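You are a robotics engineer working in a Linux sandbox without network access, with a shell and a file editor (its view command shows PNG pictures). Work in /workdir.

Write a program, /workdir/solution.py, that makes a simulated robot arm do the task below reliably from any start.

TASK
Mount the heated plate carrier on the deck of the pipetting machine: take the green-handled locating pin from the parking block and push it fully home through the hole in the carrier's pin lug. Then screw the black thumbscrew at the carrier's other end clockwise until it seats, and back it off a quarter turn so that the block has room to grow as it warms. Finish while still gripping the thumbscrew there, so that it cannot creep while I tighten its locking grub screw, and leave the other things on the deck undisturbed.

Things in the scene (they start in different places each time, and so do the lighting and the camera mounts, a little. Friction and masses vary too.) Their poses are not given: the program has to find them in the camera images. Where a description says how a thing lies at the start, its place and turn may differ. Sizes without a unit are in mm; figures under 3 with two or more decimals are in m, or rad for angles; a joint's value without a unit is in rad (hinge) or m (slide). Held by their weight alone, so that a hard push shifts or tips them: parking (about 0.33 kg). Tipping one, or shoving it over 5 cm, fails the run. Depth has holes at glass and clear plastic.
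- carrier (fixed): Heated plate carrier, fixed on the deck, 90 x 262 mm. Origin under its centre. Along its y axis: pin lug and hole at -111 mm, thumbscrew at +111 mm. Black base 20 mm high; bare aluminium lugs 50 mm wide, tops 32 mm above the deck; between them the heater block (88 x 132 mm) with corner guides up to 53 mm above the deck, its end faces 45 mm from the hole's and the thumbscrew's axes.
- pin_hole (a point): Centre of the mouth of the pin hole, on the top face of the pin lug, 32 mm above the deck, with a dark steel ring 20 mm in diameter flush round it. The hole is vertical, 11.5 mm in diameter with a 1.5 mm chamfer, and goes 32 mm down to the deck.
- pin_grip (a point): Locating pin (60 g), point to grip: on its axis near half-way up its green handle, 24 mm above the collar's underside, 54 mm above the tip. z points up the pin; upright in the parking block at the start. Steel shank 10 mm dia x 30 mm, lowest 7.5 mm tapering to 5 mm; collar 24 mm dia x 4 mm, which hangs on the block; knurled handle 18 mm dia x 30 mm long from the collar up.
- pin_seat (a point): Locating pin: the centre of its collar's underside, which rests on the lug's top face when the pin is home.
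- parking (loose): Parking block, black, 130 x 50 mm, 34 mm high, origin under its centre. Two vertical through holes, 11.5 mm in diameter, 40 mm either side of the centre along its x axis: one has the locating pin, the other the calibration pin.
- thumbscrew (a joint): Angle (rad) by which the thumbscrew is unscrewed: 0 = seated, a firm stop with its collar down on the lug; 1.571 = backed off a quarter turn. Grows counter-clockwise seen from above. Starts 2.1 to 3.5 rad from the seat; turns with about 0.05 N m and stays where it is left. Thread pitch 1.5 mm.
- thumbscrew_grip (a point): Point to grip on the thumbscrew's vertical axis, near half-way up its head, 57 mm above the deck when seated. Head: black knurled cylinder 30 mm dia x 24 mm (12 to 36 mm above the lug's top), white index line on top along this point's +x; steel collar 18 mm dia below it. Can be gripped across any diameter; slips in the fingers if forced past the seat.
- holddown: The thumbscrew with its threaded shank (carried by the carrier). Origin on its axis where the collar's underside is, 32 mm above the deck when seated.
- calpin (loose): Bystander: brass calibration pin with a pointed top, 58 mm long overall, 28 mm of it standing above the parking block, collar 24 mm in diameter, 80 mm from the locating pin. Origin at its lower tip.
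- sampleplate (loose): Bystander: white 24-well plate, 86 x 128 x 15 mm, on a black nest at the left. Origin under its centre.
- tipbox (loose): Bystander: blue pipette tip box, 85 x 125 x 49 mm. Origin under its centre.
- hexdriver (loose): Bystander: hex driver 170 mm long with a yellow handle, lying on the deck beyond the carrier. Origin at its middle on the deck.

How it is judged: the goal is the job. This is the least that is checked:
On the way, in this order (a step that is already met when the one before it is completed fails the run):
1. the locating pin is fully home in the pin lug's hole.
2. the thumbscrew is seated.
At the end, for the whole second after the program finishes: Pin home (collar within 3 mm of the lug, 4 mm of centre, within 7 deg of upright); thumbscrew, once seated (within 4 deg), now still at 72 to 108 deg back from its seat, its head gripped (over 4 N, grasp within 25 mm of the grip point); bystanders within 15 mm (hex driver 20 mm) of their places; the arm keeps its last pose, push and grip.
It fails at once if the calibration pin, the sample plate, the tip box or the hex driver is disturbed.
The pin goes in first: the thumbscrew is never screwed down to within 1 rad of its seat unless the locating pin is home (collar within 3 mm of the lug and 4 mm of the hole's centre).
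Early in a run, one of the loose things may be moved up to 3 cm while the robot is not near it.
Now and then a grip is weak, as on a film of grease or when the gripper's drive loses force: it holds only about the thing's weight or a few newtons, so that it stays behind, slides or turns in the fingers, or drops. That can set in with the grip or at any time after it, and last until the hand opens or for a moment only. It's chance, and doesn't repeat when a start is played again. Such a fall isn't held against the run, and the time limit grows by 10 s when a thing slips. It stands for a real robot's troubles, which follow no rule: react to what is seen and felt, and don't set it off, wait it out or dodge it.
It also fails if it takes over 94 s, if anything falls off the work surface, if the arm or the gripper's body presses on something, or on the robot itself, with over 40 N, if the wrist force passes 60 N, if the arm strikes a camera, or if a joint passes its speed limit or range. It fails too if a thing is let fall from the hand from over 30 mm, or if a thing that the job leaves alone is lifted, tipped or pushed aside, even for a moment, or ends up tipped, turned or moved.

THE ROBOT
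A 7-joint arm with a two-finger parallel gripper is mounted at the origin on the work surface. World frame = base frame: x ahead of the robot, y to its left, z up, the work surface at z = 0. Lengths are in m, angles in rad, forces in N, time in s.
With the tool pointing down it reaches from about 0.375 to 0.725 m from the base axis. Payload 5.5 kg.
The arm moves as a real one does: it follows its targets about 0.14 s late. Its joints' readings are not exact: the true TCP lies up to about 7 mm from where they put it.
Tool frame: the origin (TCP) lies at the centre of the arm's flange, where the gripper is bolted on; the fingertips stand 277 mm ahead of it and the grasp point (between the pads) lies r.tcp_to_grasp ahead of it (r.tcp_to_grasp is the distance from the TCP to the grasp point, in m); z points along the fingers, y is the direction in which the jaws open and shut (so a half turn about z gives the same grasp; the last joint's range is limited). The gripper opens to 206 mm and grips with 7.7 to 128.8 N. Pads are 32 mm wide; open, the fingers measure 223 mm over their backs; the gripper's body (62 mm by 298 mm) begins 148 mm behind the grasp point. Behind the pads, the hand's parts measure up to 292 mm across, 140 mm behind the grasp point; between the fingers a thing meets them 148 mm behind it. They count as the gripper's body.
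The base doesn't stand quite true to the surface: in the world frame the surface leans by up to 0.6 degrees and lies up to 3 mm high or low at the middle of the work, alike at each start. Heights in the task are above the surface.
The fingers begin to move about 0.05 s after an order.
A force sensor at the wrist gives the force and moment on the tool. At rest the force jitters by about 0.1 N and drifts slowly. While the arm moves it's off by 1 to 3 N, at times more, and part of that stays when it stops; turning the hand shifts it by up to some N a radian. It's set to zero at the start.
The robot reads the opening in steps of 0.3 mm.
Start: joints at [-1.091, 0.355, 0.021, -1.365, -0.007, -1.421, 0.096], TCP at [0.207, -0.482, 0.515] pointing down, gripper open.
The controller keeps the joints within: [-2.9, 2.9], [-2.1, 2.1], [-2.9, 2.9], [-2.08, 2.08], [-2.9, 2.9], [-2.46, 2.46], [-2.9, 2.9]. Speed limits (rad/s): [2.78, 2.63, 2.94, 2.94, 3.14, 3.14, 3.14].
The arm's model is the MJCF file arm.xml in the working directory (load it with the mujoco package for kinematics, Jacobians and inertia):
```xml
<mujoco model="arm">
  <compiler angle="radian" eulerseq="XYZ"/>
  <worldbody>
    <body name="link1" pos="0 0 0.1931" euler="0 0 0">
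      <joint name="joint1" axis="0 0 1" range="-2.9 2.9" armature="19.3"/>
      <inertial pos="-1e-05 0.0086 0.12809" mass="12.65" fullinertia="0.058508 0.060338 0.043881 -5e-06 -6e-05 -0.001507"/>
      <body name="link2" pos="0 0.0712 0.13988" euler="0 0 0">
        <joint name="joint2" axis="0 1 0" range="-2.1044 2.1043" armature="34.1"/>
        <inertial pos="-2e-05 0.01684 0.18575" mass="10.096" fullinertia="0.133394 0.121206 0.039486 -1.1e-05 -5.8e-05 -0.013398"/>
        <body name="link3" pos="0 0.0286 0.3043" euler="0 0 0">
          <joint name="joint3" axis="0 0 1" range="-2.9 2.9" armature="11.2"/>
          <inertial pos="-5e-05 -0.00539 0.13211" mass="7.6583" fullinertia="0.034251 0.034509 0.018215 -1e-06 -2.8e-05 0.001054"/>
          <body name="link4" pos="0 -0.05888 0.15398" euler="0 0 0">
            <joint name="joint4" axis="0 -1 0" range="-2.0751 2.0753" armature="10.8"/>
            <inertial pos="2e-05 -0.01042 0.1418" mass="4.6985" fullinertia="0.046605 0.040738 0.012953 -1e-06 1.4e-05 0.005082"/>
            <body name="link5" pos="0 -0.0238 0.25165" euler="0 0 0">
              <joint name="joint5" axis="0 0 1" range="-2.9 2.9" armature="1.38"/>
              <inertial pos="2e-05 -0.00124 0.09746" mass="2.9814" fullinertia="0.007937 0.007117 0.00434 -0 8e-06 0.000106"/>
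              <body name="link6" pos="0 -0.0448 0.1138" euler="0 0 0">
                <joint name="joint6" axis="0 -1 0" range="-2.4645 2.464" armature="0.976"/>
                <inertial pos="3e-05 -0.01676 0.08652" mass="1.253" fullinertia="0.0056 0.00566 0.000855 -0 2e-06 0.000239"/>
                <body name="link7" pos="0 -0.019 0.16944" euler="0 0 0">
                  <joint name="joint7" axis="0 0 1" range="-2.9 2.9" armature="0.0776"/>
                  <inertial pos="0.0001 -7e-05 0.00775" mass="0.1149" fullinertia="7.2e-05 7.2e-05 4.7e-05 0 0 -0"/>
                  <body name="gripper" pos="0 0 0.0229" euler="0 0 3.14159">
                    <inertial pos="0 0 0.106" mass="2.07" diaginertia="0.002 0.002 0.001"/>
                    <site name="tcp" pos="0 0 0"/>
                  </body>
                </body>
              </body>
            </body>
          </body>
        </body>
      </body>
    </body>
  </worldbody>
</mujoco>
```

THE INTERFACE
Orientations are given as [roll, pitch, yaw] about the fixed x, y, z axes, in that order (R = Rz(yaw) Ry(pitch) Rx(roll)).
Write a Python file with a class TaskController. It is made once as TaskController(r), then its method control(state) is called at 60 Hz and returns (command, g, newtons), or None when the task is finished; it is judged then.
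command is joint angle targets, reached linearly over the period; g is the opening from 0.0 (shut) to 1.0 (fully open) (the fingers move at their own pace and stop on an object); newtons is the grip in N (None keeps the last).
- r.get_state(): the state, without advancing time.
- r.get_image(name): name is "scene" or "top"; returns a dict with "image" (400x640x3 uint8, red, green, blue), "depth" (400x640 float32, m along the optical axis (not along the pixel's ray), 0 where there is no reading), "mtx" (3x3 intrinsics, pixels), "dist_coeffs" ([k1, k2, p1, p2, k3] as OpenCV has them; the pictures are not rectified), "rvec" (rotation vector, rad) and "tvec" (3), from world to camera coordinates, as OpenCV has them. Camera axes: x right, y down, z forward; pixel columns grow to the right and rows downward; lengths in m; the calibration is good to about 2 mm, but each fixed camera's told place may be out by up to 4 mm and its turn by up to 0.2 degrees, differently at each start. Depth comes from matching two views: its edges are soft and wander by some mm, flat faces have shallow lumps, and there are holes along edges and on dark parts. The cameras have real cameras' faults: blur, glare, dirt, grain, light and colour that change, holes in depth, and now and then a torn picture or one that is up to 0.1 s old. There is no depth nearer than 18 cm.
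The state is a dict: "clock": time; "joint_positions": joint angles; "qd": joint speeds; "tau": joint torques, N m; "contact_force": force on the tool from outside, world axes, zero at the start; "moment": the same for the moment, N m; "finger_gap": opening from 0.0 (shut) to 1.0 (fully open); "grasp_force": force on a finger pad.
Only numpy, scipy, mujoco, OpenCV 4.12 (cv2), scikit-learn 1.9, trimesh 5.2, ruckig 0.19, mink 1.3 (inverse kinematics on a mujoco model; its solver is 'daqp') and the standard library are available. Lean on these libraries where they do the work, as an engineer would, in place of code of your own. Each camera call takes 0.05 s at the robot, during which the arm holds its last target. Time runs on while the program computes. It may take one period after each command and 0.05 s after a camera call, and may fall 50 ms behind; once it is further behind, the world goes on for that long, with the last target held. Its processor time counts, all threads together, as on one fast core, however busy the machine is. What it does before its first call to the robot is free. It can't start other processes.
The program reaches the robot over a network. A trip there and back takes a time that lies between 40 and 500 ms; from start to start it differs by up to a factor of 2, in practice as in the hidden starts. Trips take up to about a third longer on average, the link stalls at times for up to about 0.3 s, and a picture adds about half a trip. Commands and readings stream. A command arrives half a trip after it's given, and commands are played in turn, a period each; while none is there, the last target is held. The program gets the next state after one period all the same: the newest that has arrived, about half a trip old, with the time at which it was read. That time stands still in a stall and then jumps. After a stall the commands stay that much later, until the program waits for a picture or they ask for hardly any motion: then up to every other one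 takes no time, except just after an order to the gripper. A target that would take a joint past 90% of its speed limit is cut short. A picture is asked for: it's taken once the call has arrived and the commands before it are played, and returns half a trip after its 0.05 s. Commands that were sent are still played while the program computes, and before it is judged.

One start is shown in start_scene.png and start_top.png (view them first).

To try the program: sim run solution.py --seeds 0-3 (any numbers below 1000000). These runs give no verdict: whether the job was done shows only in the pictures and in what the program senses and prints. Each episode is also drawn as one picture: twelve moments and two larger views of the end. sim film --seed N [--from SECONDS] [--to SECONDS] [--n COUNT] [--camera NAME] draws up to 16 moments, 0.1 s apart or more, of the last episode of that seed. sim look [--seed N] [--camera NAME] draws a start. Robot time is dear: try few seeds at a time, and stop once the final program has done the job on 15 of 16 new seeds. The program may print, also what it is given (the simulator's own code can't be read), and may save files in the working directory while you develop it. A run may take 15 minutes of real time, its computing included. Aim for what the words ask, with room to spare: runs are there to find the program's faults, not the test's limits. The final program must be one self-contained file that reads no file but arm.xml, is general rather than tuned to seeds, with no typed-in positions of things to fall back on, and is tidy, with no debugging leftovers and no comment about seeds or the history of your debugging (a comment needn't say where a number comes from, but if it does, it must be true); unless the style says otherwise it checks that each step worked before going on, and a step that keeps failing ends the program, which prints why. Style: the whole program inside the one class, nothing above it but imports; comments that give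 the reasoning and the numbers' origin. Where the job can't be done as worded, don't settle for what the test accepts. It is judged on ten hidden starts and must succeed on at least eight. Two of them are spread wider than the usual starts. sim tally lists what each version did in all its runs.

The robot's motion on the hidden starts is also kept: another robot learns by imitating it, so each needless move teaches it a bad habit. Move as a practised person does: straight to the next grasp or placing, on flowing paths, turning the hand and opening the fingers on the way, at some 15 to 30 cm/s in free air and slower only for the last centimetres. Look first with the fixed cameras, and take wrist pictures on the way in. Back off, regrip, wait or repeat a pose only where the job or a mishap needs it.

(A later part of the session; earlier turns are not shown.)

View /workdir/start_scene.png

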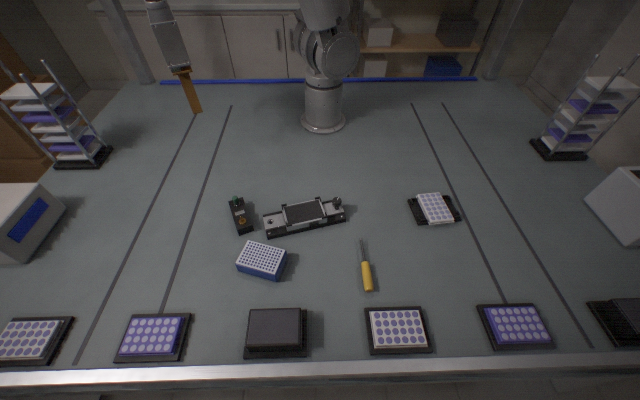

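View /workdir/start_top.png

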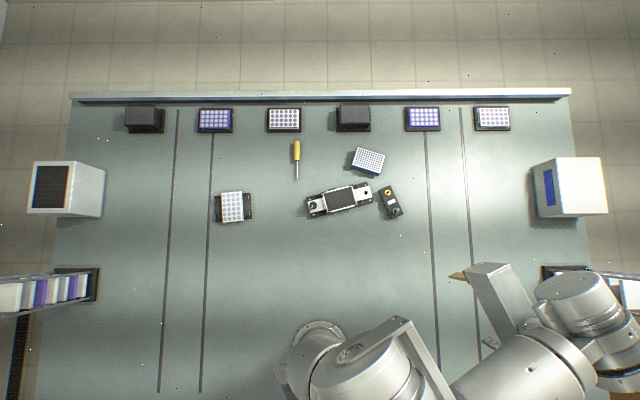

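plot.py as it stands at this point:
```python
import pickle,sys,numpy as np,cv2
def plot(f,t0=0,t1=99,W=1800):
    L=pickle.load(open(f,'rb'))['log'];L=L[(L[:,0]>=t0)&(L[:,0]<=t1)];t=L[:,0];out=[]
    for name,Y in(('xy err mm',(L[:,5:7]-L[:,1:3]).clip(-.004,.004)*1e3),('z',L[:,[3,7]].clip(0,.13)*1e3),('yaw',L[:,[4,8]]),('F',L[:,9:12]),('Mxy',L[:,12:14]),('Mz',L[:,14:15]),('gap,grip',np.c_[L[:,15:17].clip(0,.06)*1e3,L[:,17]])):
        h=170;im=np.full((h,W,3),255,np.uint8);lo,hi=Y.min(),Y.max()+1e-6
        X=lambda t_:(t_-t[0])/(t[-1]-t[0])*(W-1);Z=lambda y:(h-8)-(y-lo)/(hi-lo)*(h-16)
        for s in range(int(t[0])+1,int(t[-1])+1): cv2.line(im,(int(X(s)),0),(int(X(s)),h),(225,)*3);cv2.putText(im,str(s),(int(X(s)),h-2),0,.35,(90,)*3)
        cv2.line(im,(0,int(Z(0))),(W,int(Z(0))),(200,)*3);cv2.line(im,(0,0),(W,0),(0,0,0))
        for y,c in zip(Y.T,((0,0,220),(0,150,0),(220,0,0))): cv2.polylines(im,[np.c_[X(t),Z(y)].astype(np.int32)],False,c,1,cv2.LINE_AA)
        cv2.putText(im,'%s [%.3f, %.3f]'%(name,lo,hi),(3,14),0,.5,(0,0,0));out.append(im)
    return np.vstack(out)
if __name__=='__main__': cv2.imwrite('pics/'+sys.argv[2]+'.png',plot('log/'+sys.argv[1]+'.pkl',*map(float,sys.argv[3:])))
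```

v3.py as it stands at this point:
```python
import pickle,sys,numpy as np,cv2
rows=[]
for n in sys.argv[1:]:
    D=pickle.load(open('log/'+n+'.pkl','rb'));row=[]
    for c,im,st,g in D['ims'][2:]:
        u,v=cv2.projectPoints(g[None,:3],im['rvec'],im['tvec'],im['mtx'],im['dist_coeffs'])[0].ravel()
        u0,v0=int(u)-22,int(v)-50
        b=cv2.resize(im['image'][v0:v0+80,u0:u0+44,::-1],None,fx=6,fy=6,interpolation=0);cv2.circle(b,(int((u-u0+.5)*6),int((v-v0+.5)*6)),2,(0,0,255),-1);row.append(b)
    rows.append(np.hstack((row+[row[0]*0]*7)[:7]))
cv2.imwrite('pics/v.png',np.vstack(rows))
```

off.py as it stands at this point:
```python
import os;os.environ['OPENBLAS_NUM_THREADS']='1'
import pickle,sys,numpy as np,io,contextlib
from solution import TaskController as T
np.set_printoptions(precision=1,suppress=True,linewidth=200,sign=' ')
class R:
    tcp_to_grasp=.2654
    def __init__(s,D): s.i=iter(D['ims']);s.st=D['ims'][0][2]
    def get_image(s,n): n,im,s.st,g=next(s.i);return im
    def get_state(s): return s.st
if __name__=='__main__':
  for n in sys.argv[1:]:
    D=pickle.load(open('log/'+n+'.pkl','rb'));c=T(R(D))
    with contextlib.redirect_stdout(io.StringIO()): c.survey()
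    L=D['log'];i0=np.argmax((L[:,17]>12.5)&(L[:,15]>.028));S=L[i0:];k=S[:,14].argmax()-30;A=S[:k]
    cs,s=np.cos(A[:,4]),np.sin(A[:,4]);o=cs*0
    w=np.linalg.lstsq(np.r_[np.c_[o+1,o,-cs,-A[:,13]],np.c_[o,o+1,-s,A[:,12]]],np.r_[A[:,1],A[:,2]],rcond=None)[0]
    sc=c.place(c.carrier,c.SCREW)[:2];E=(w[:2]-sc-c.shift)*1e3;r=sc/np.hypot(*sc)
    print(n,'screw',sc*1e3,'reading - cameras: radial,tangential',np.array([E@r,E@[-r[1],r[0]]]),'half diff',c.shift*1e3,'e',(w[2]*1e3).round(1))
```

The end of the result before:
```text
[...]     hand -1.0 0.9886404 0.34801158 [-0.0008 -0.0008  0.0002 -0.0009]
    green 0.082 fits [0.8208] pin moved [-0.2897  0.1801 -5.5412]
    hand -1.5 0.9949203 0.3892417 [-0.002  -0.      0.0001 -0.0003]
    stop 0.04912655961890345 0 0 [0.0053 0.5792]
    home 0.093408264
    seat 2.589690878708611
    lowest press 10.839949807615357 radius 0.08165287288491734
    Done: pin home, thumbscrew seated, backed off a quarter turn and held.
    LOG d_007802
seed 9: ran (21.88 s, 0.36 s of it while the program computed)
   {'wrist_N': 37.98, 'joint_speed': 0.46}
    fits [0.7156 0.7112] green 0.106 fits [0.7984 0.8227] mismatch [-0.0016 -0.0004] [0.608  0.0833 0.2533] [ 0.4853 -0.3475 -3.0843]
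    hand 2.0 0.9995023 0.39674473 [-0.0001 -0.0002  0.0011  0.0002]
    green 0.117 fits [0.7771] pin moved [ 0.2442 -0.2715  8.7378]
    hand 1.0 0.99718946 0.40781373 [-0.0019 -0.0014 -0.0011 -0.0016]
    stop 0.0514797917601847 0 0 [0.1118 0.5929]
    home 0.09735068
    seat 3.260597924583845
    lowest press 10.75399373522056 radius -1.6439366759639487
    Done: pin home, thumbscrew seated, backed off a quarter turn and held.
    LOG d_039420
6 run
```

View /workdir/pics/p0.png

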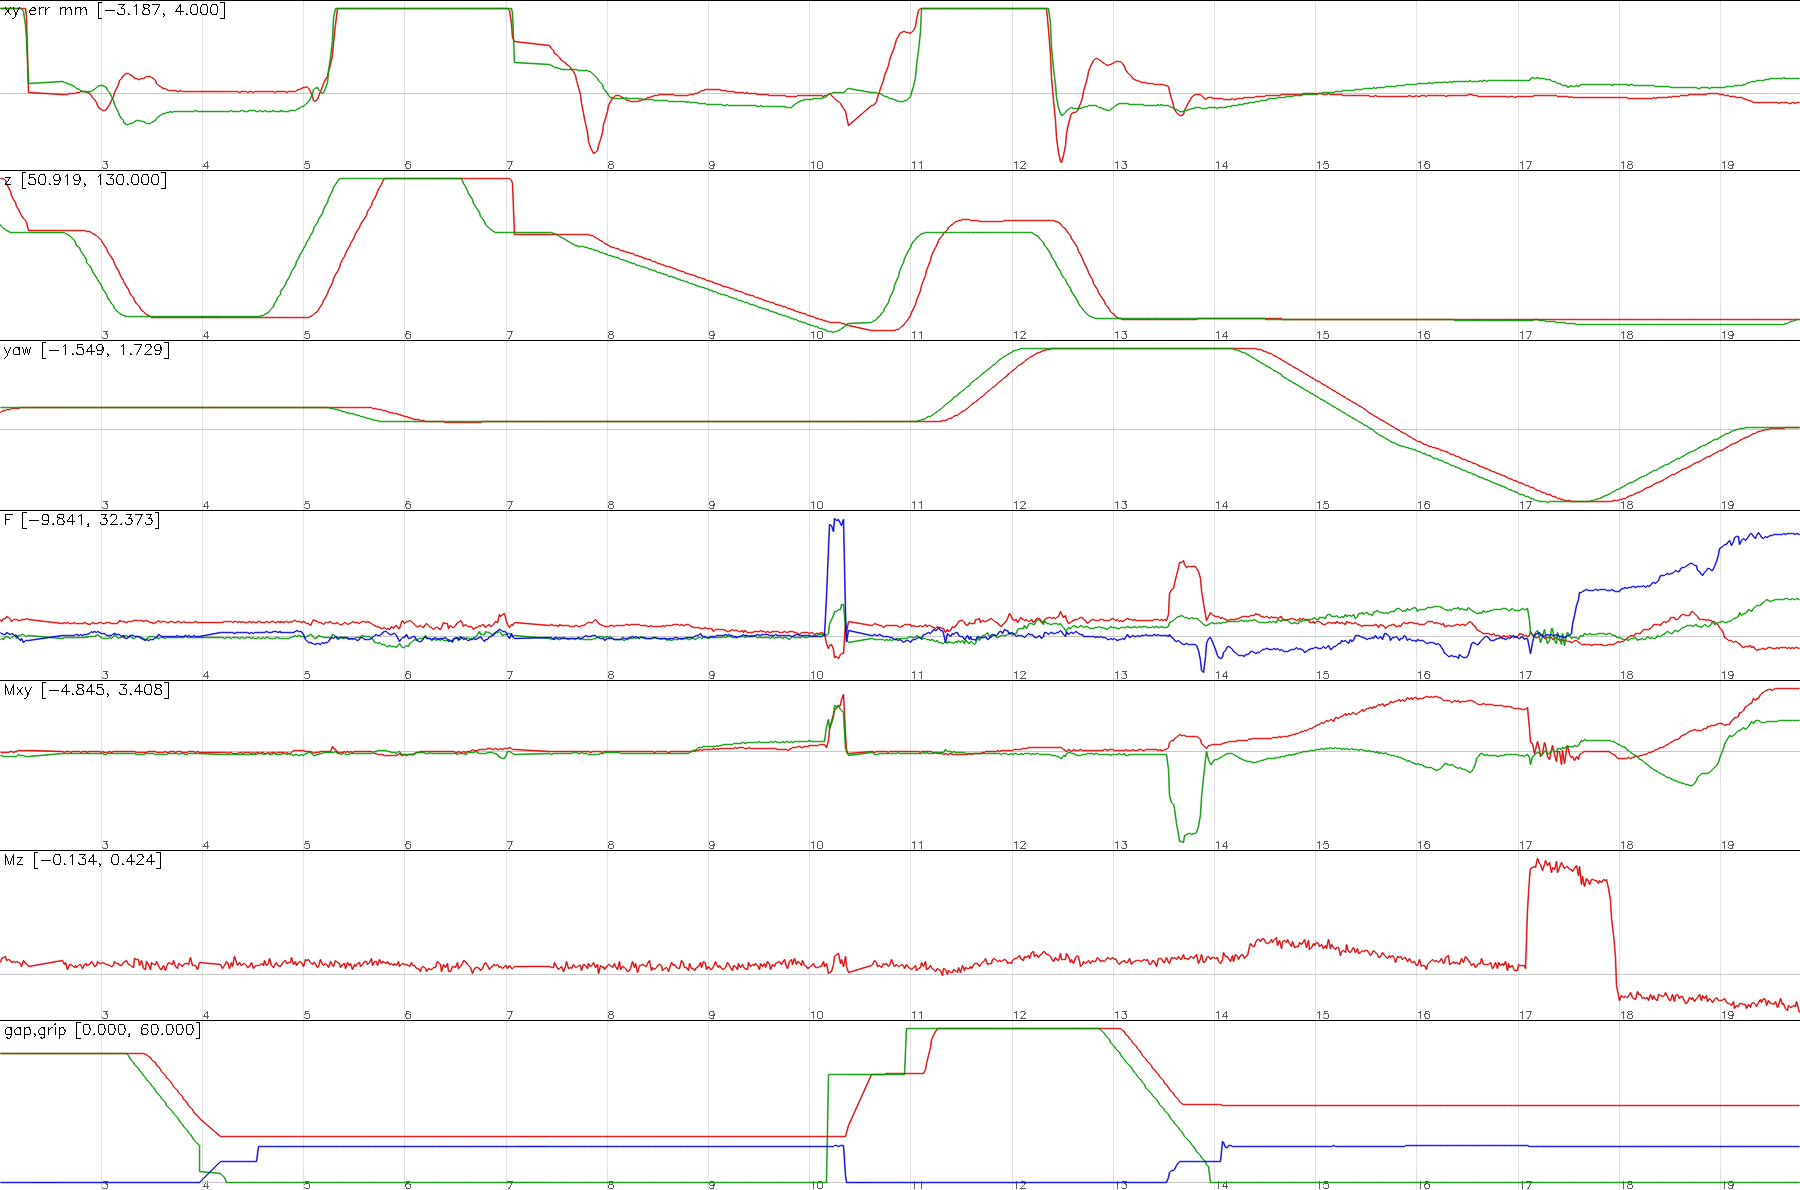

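```bash
cd /workdir; python plot.py d_053294 p2 2 17; python plot.py d_007802 p4 3 13; python plot.py d_039420 p5 3 13; python v3.py d_053294 d_047456 d_007802
```

View /workdir/pics/p2.png

View /workdir/pics/p4.png

View /workdir/pics/v.png

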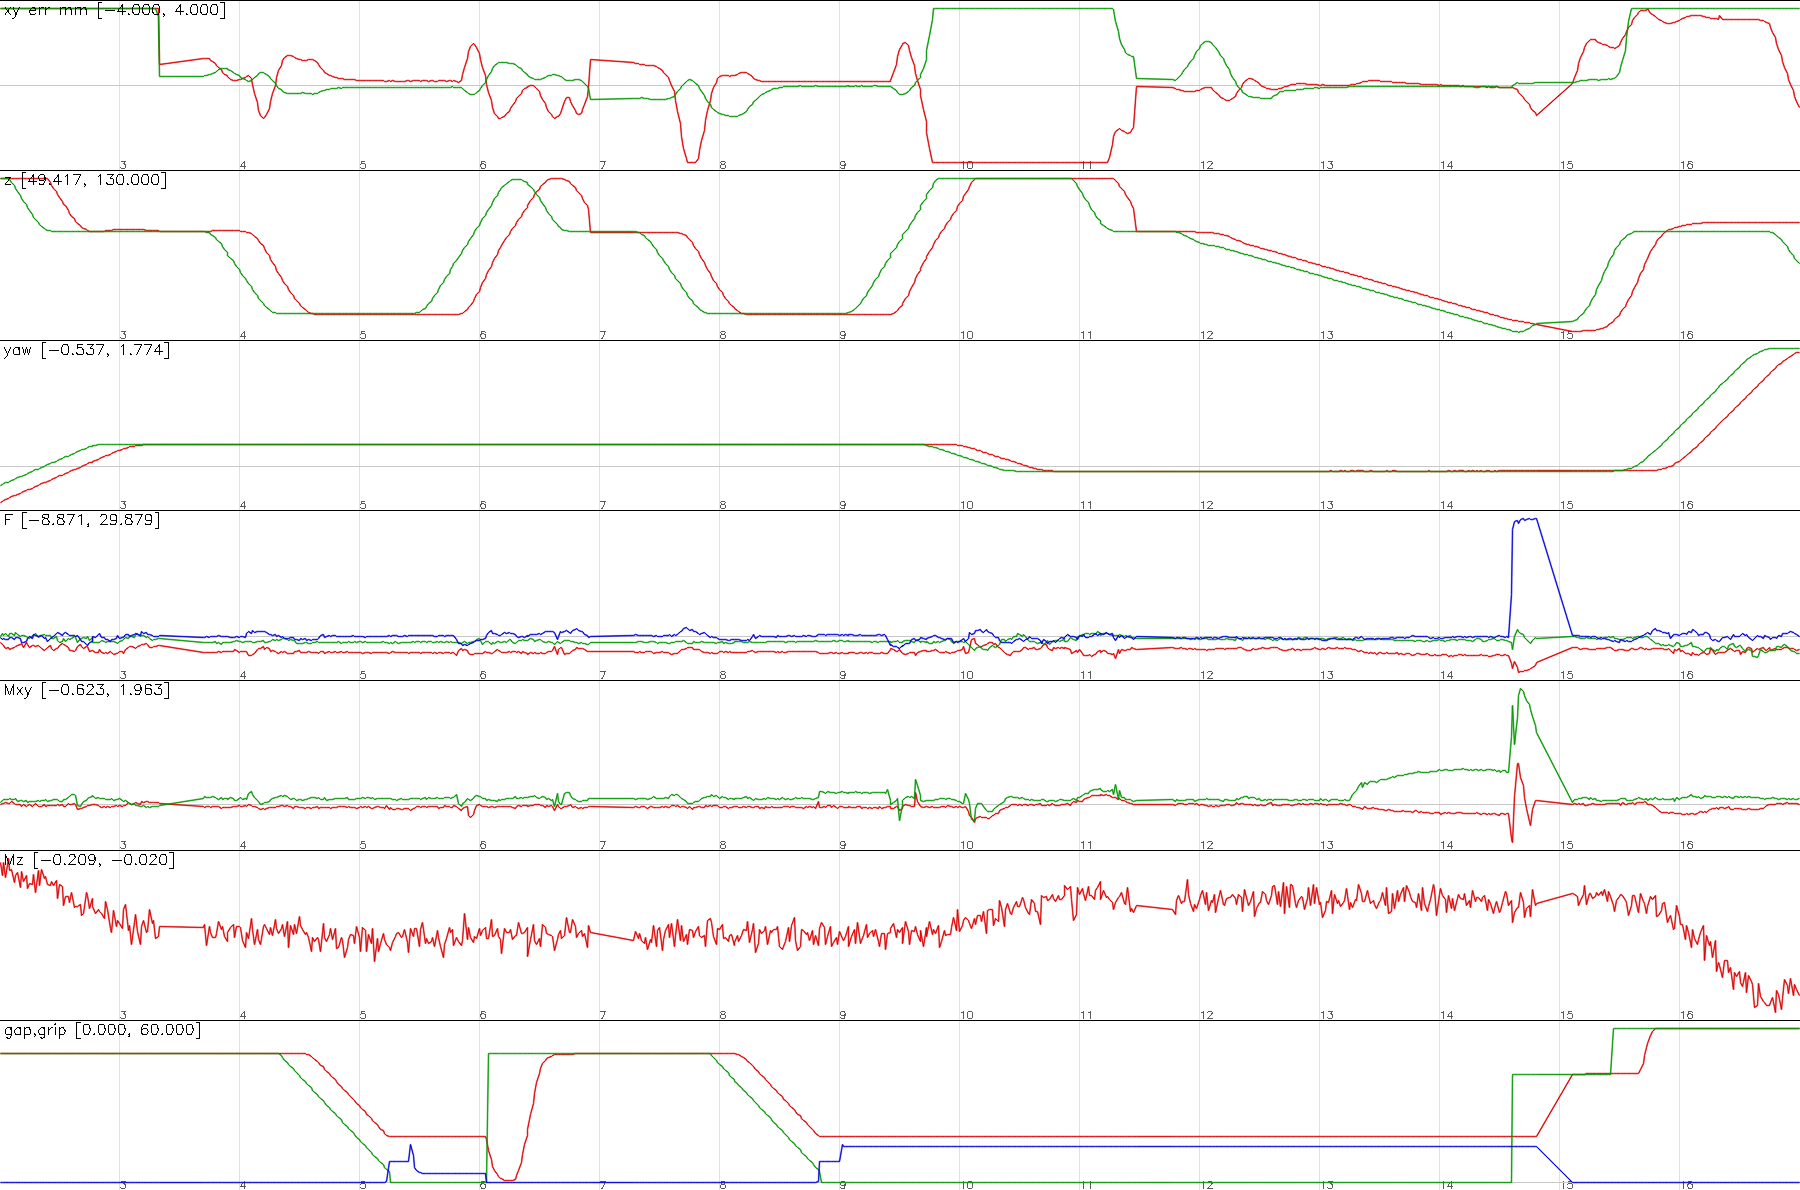

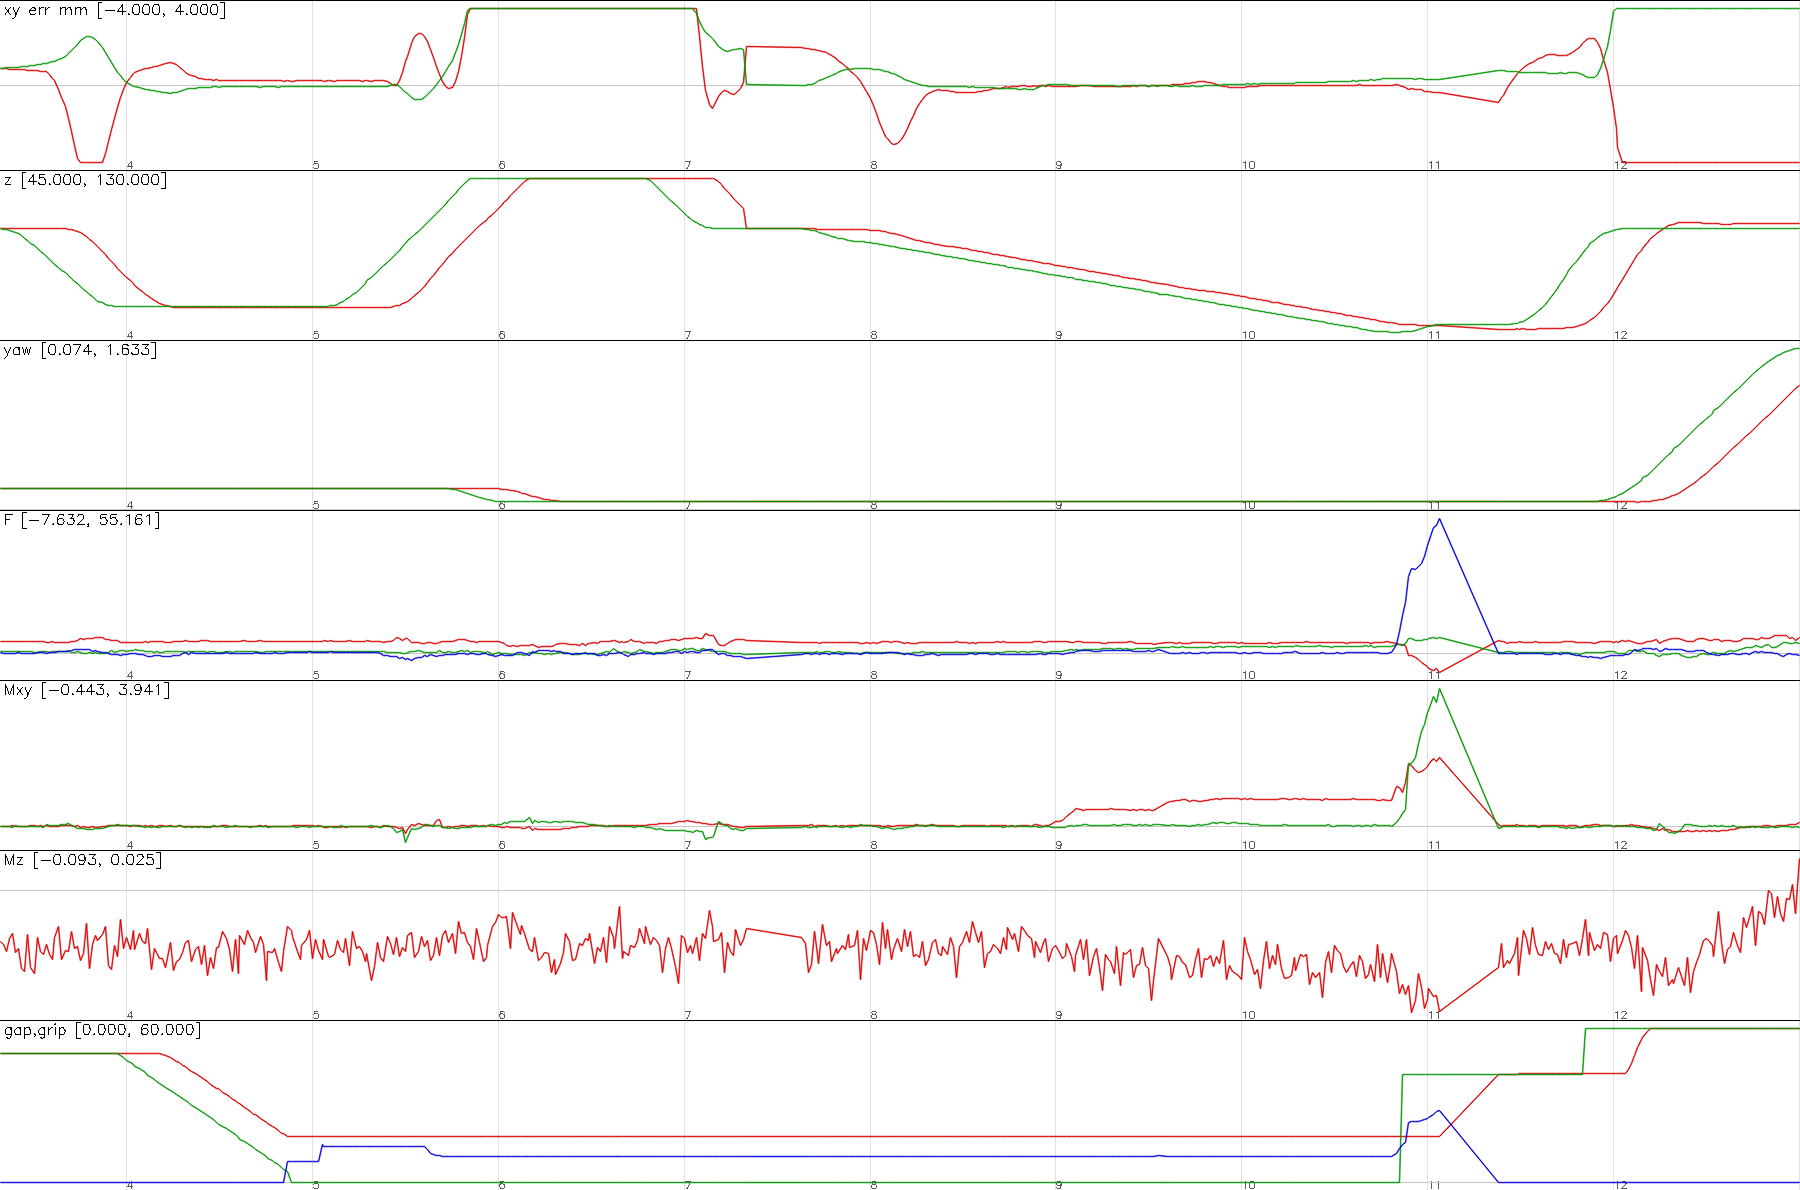

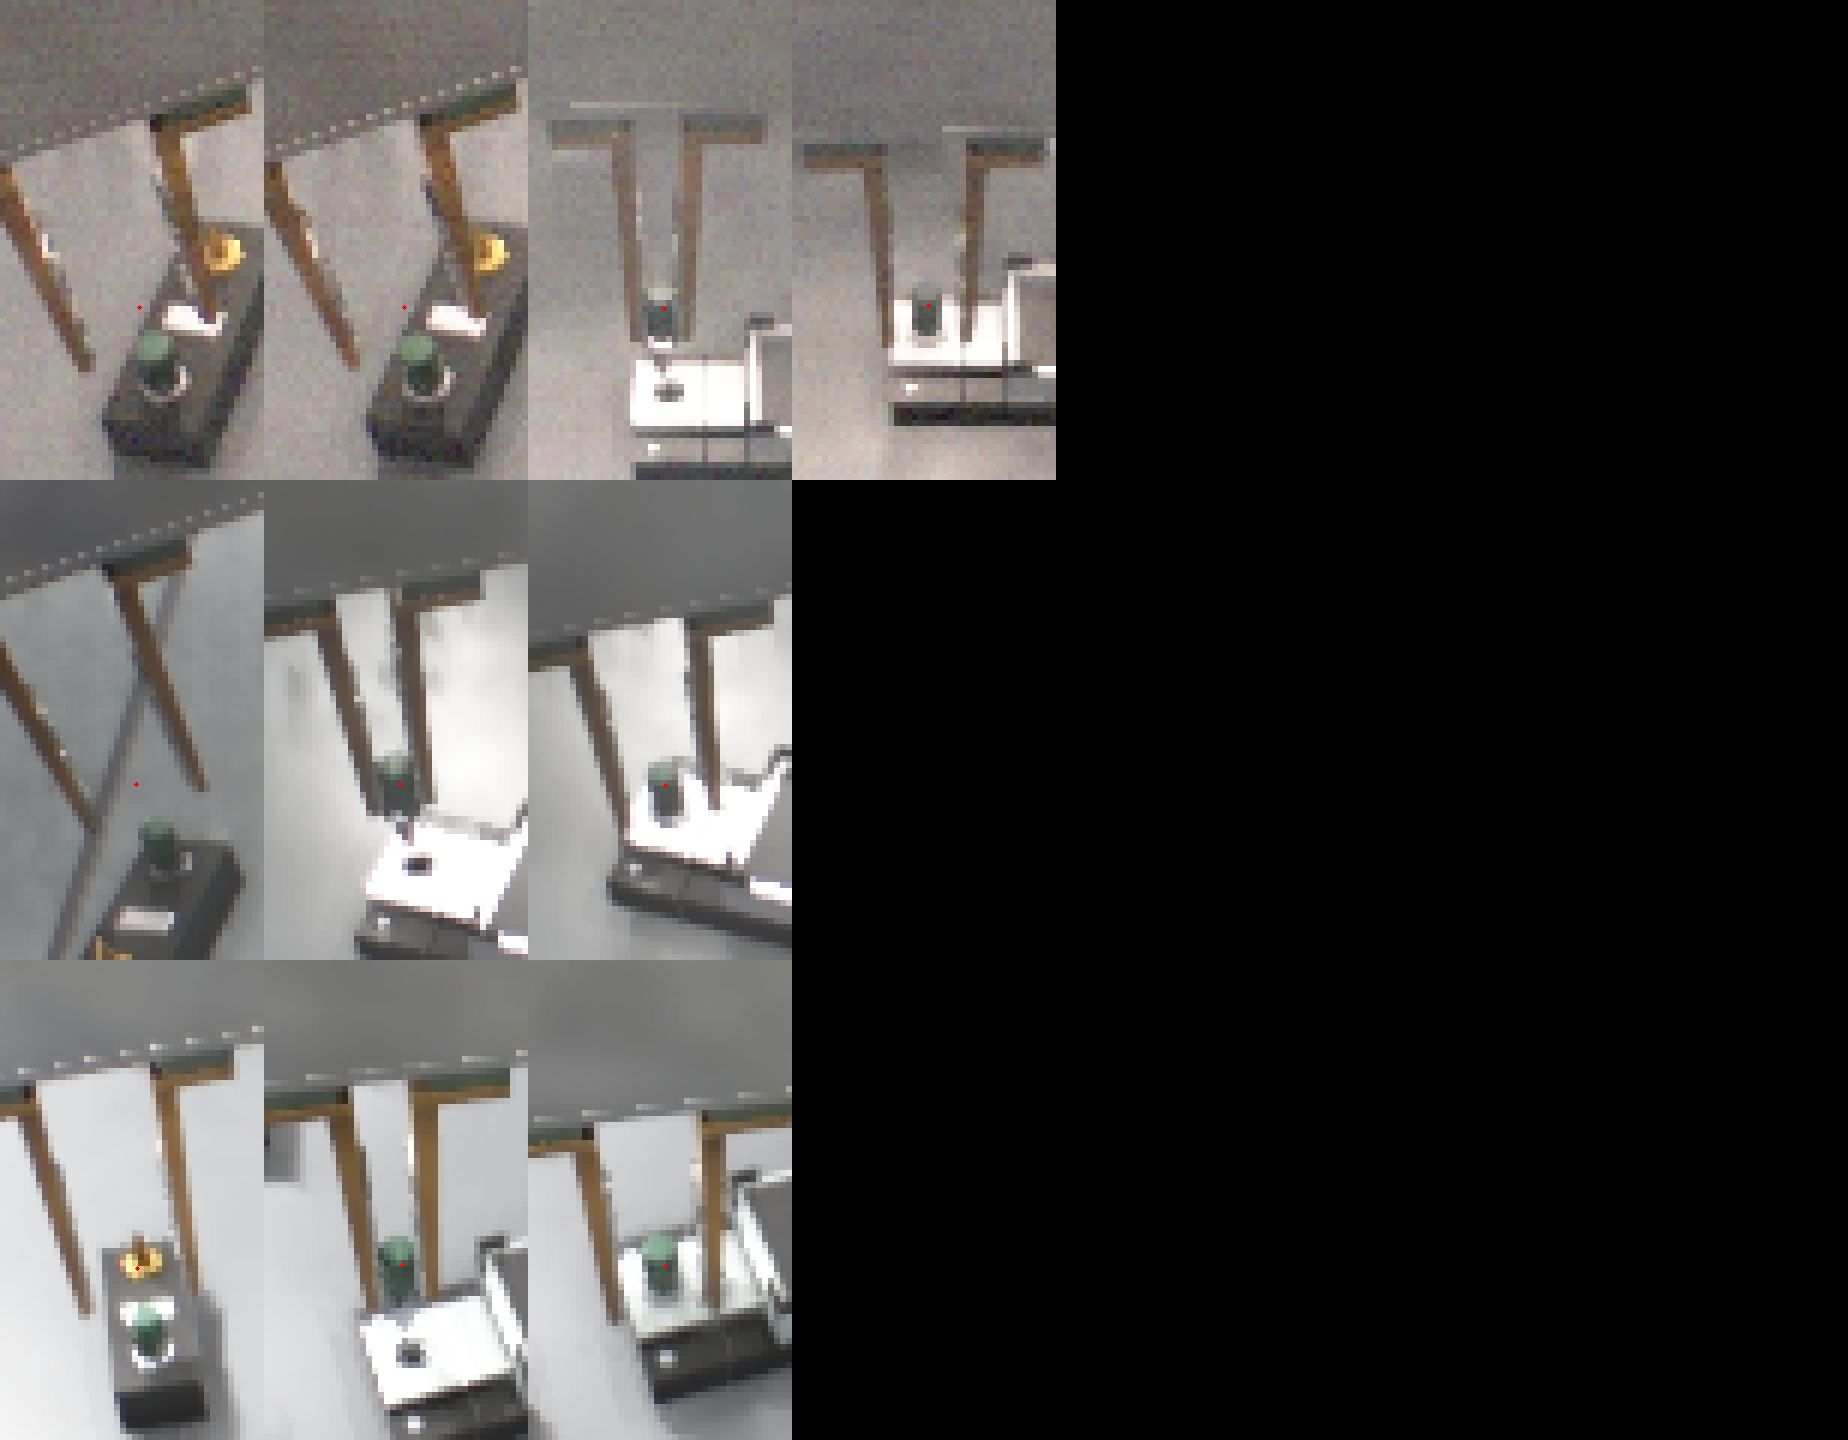

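```bash
cd /workdir; cat > wk.py <<'E'
import pickle,glob,sys,numpy as np
for f in sorted(glob.glob('log/%s*.pkl'%sys.argv[1])):
    L=pickle.load(open(f,'rb'))['log'];out=[];last=0
    for i in range(3,len(L)-6):
        v=np.median(L[i:i+6,17])
        if np.ptp(L[i:i+6,17])<.3 and abs(v-last)>.45: out.append('%.1f:%.1f'%(L[i,0],v));last=v
    print(f[4:-4],' '.join(out))
E
python wk.py ''
cat > hm.py <<'E'
from off import *
for n in sys.argv[1:]:
    D=pickle.load(open('log/'+n+'.pkl','rb'));c=T(R(D))
    with contextlib.redirect_stdout(io.StringIO()): c.survey()
    hole=c.place(c.carrier,c.HOLE)[:2];o=[]
    for k in(0,-1):
        im=D['ims'][k][1];c.r.get_image=lambda n:im;v=c.look('scene');P=v['points']
        # depth along the rays through the handle
        h=c.place([*hole,0],c.disc(0,0,4,50,56,62));uv=np.rint(c.project(v,h)).astype(int);d=v['depth'][uv[:,1],uv[:,0]]
        Rm=__import__('cv2').Rodrigues(v['rvec'])[0];W=h.copy();W[:,2]+=W[:,:2]@v['plane'][:2]+v['plane'][2];e=(W@Rm.T+v['tvec'])[:,2]
        near=np.hypot(*(P[:,:2]-hole).T)<.014
        o+=[np.median((d-e)[d>0])*1e3,(d>0).mean()*100,np.percentile(P[near,2],[80])[0]*1e3,c.sample(v,v['green'],h).mean()*1e3]
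    print(n,np.array(o))
E
python hm.py $(ls log | grep '^[bcd]' | sed 's/.pkl//')
```

```text
a_004933 6.0:15.0
a_026389 5.7:15.0 14.3:0.0 19.3:9.9 21.6:15.0
a_064775 5.8:15.0 6.0:13.9 12.0:15.0 12.3:16.4
b_004933 4.8:8.0 4.9:14.0 10.9:0.0 14.1:7.9 14.2:19.9
b_026389 4.5:8.0 4.7:14.0 11.2:0.0 14.3:8.0 14.8:19.9
b_064775 4.5:8.0 4.8:14.0 12.2:0.0 15.6:8.0 15.8:19.9
c_004933 4.8:8.0 5.0:14.0 10.6:0.0 13.8:7.9 14.0:17.9
c_017801 4.3:8.0 4.5:14.0 10.7:0.0 13.8:7.9 14.1:17.8
c_022980 4.6:8.0 4.9:14.0 11.4:0.0 14.5:8.1 15.2:18.0
c_047456 4.4:8.0 4.8:14.0 11.2:0.0 14.1:8.1 14.7:17.9
d_007802 4.9:8.0 5.1:14.0 5.7:10.1 11.4:0.0 14.6:7.9 15.3:14.1
d_022980 4.5:8.0 4.8:14.0 10.9:0.0 14.2:8.0 14.4:13.9
d_029849 4.6:8.0 4.8:14.0 11.4:0.0 14.8:7.9 15.3:13.9
d_039420 4.3:8.0 4.4:14.0 10.6:0.0 14.0:7.9 14.6:14.0
d_047456 4.2:8.0 4.5:14.0 10.4:0.0 13.7:7.9 14.1:14.0
d_053294 5.2:8.0 5.5:3.4 6.1:0.0 8.8:8.0 9.0:14.0 15.1:0.0 18.5:7.9 18.8:13.9
b_004933 [ 33.3 100.   31.5 -15.   -1.8 100.   55.1  87.4]
b_026389 [ 42.1 100.   32.2 -16.5  -7.9 100.   57.5  86.6]
b_064775 [ 30.1 100.   31.8 -12.3  -6.1 100.   57.9  68.2]
c_004933 [ 33.3 100.   31.5 -15.   -4.8 100.   56.9 105. ]
c_017801 [ 36.5 100.   32.2  -0.5  -1.4 100.   54.9 137. ]
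c_022980 [ 28.9  94.4  33.3  33.1 -10.2 100.   60.3 142. ]
c_047456 [ 30.3 100.   31.8  -4.3  -3.9 100.   57.6  42.3]
d_007802 [ 29.6 100.   32.6   4.6  -6.9 100.   58.6 104. ]
d_022980 [ 28.9  94.4  33.3  33.1  -9.1 100.   60.1 175.2]
d_029849 [ 31.2 100.   32.6  -7.8  -8.2 100.   59.5 128.3]
d_039420 [ 29.  100.   32.9   1.2  -2.7 100.   58.1 103.7]
d_047456 [ 30.3 100.   31.8  -4.3  -4.2 100.   57.2  41.2]
d_053294 [ 39.9 100.   31.9 -12.1  -4.7 100.   55.6  35.4]
```

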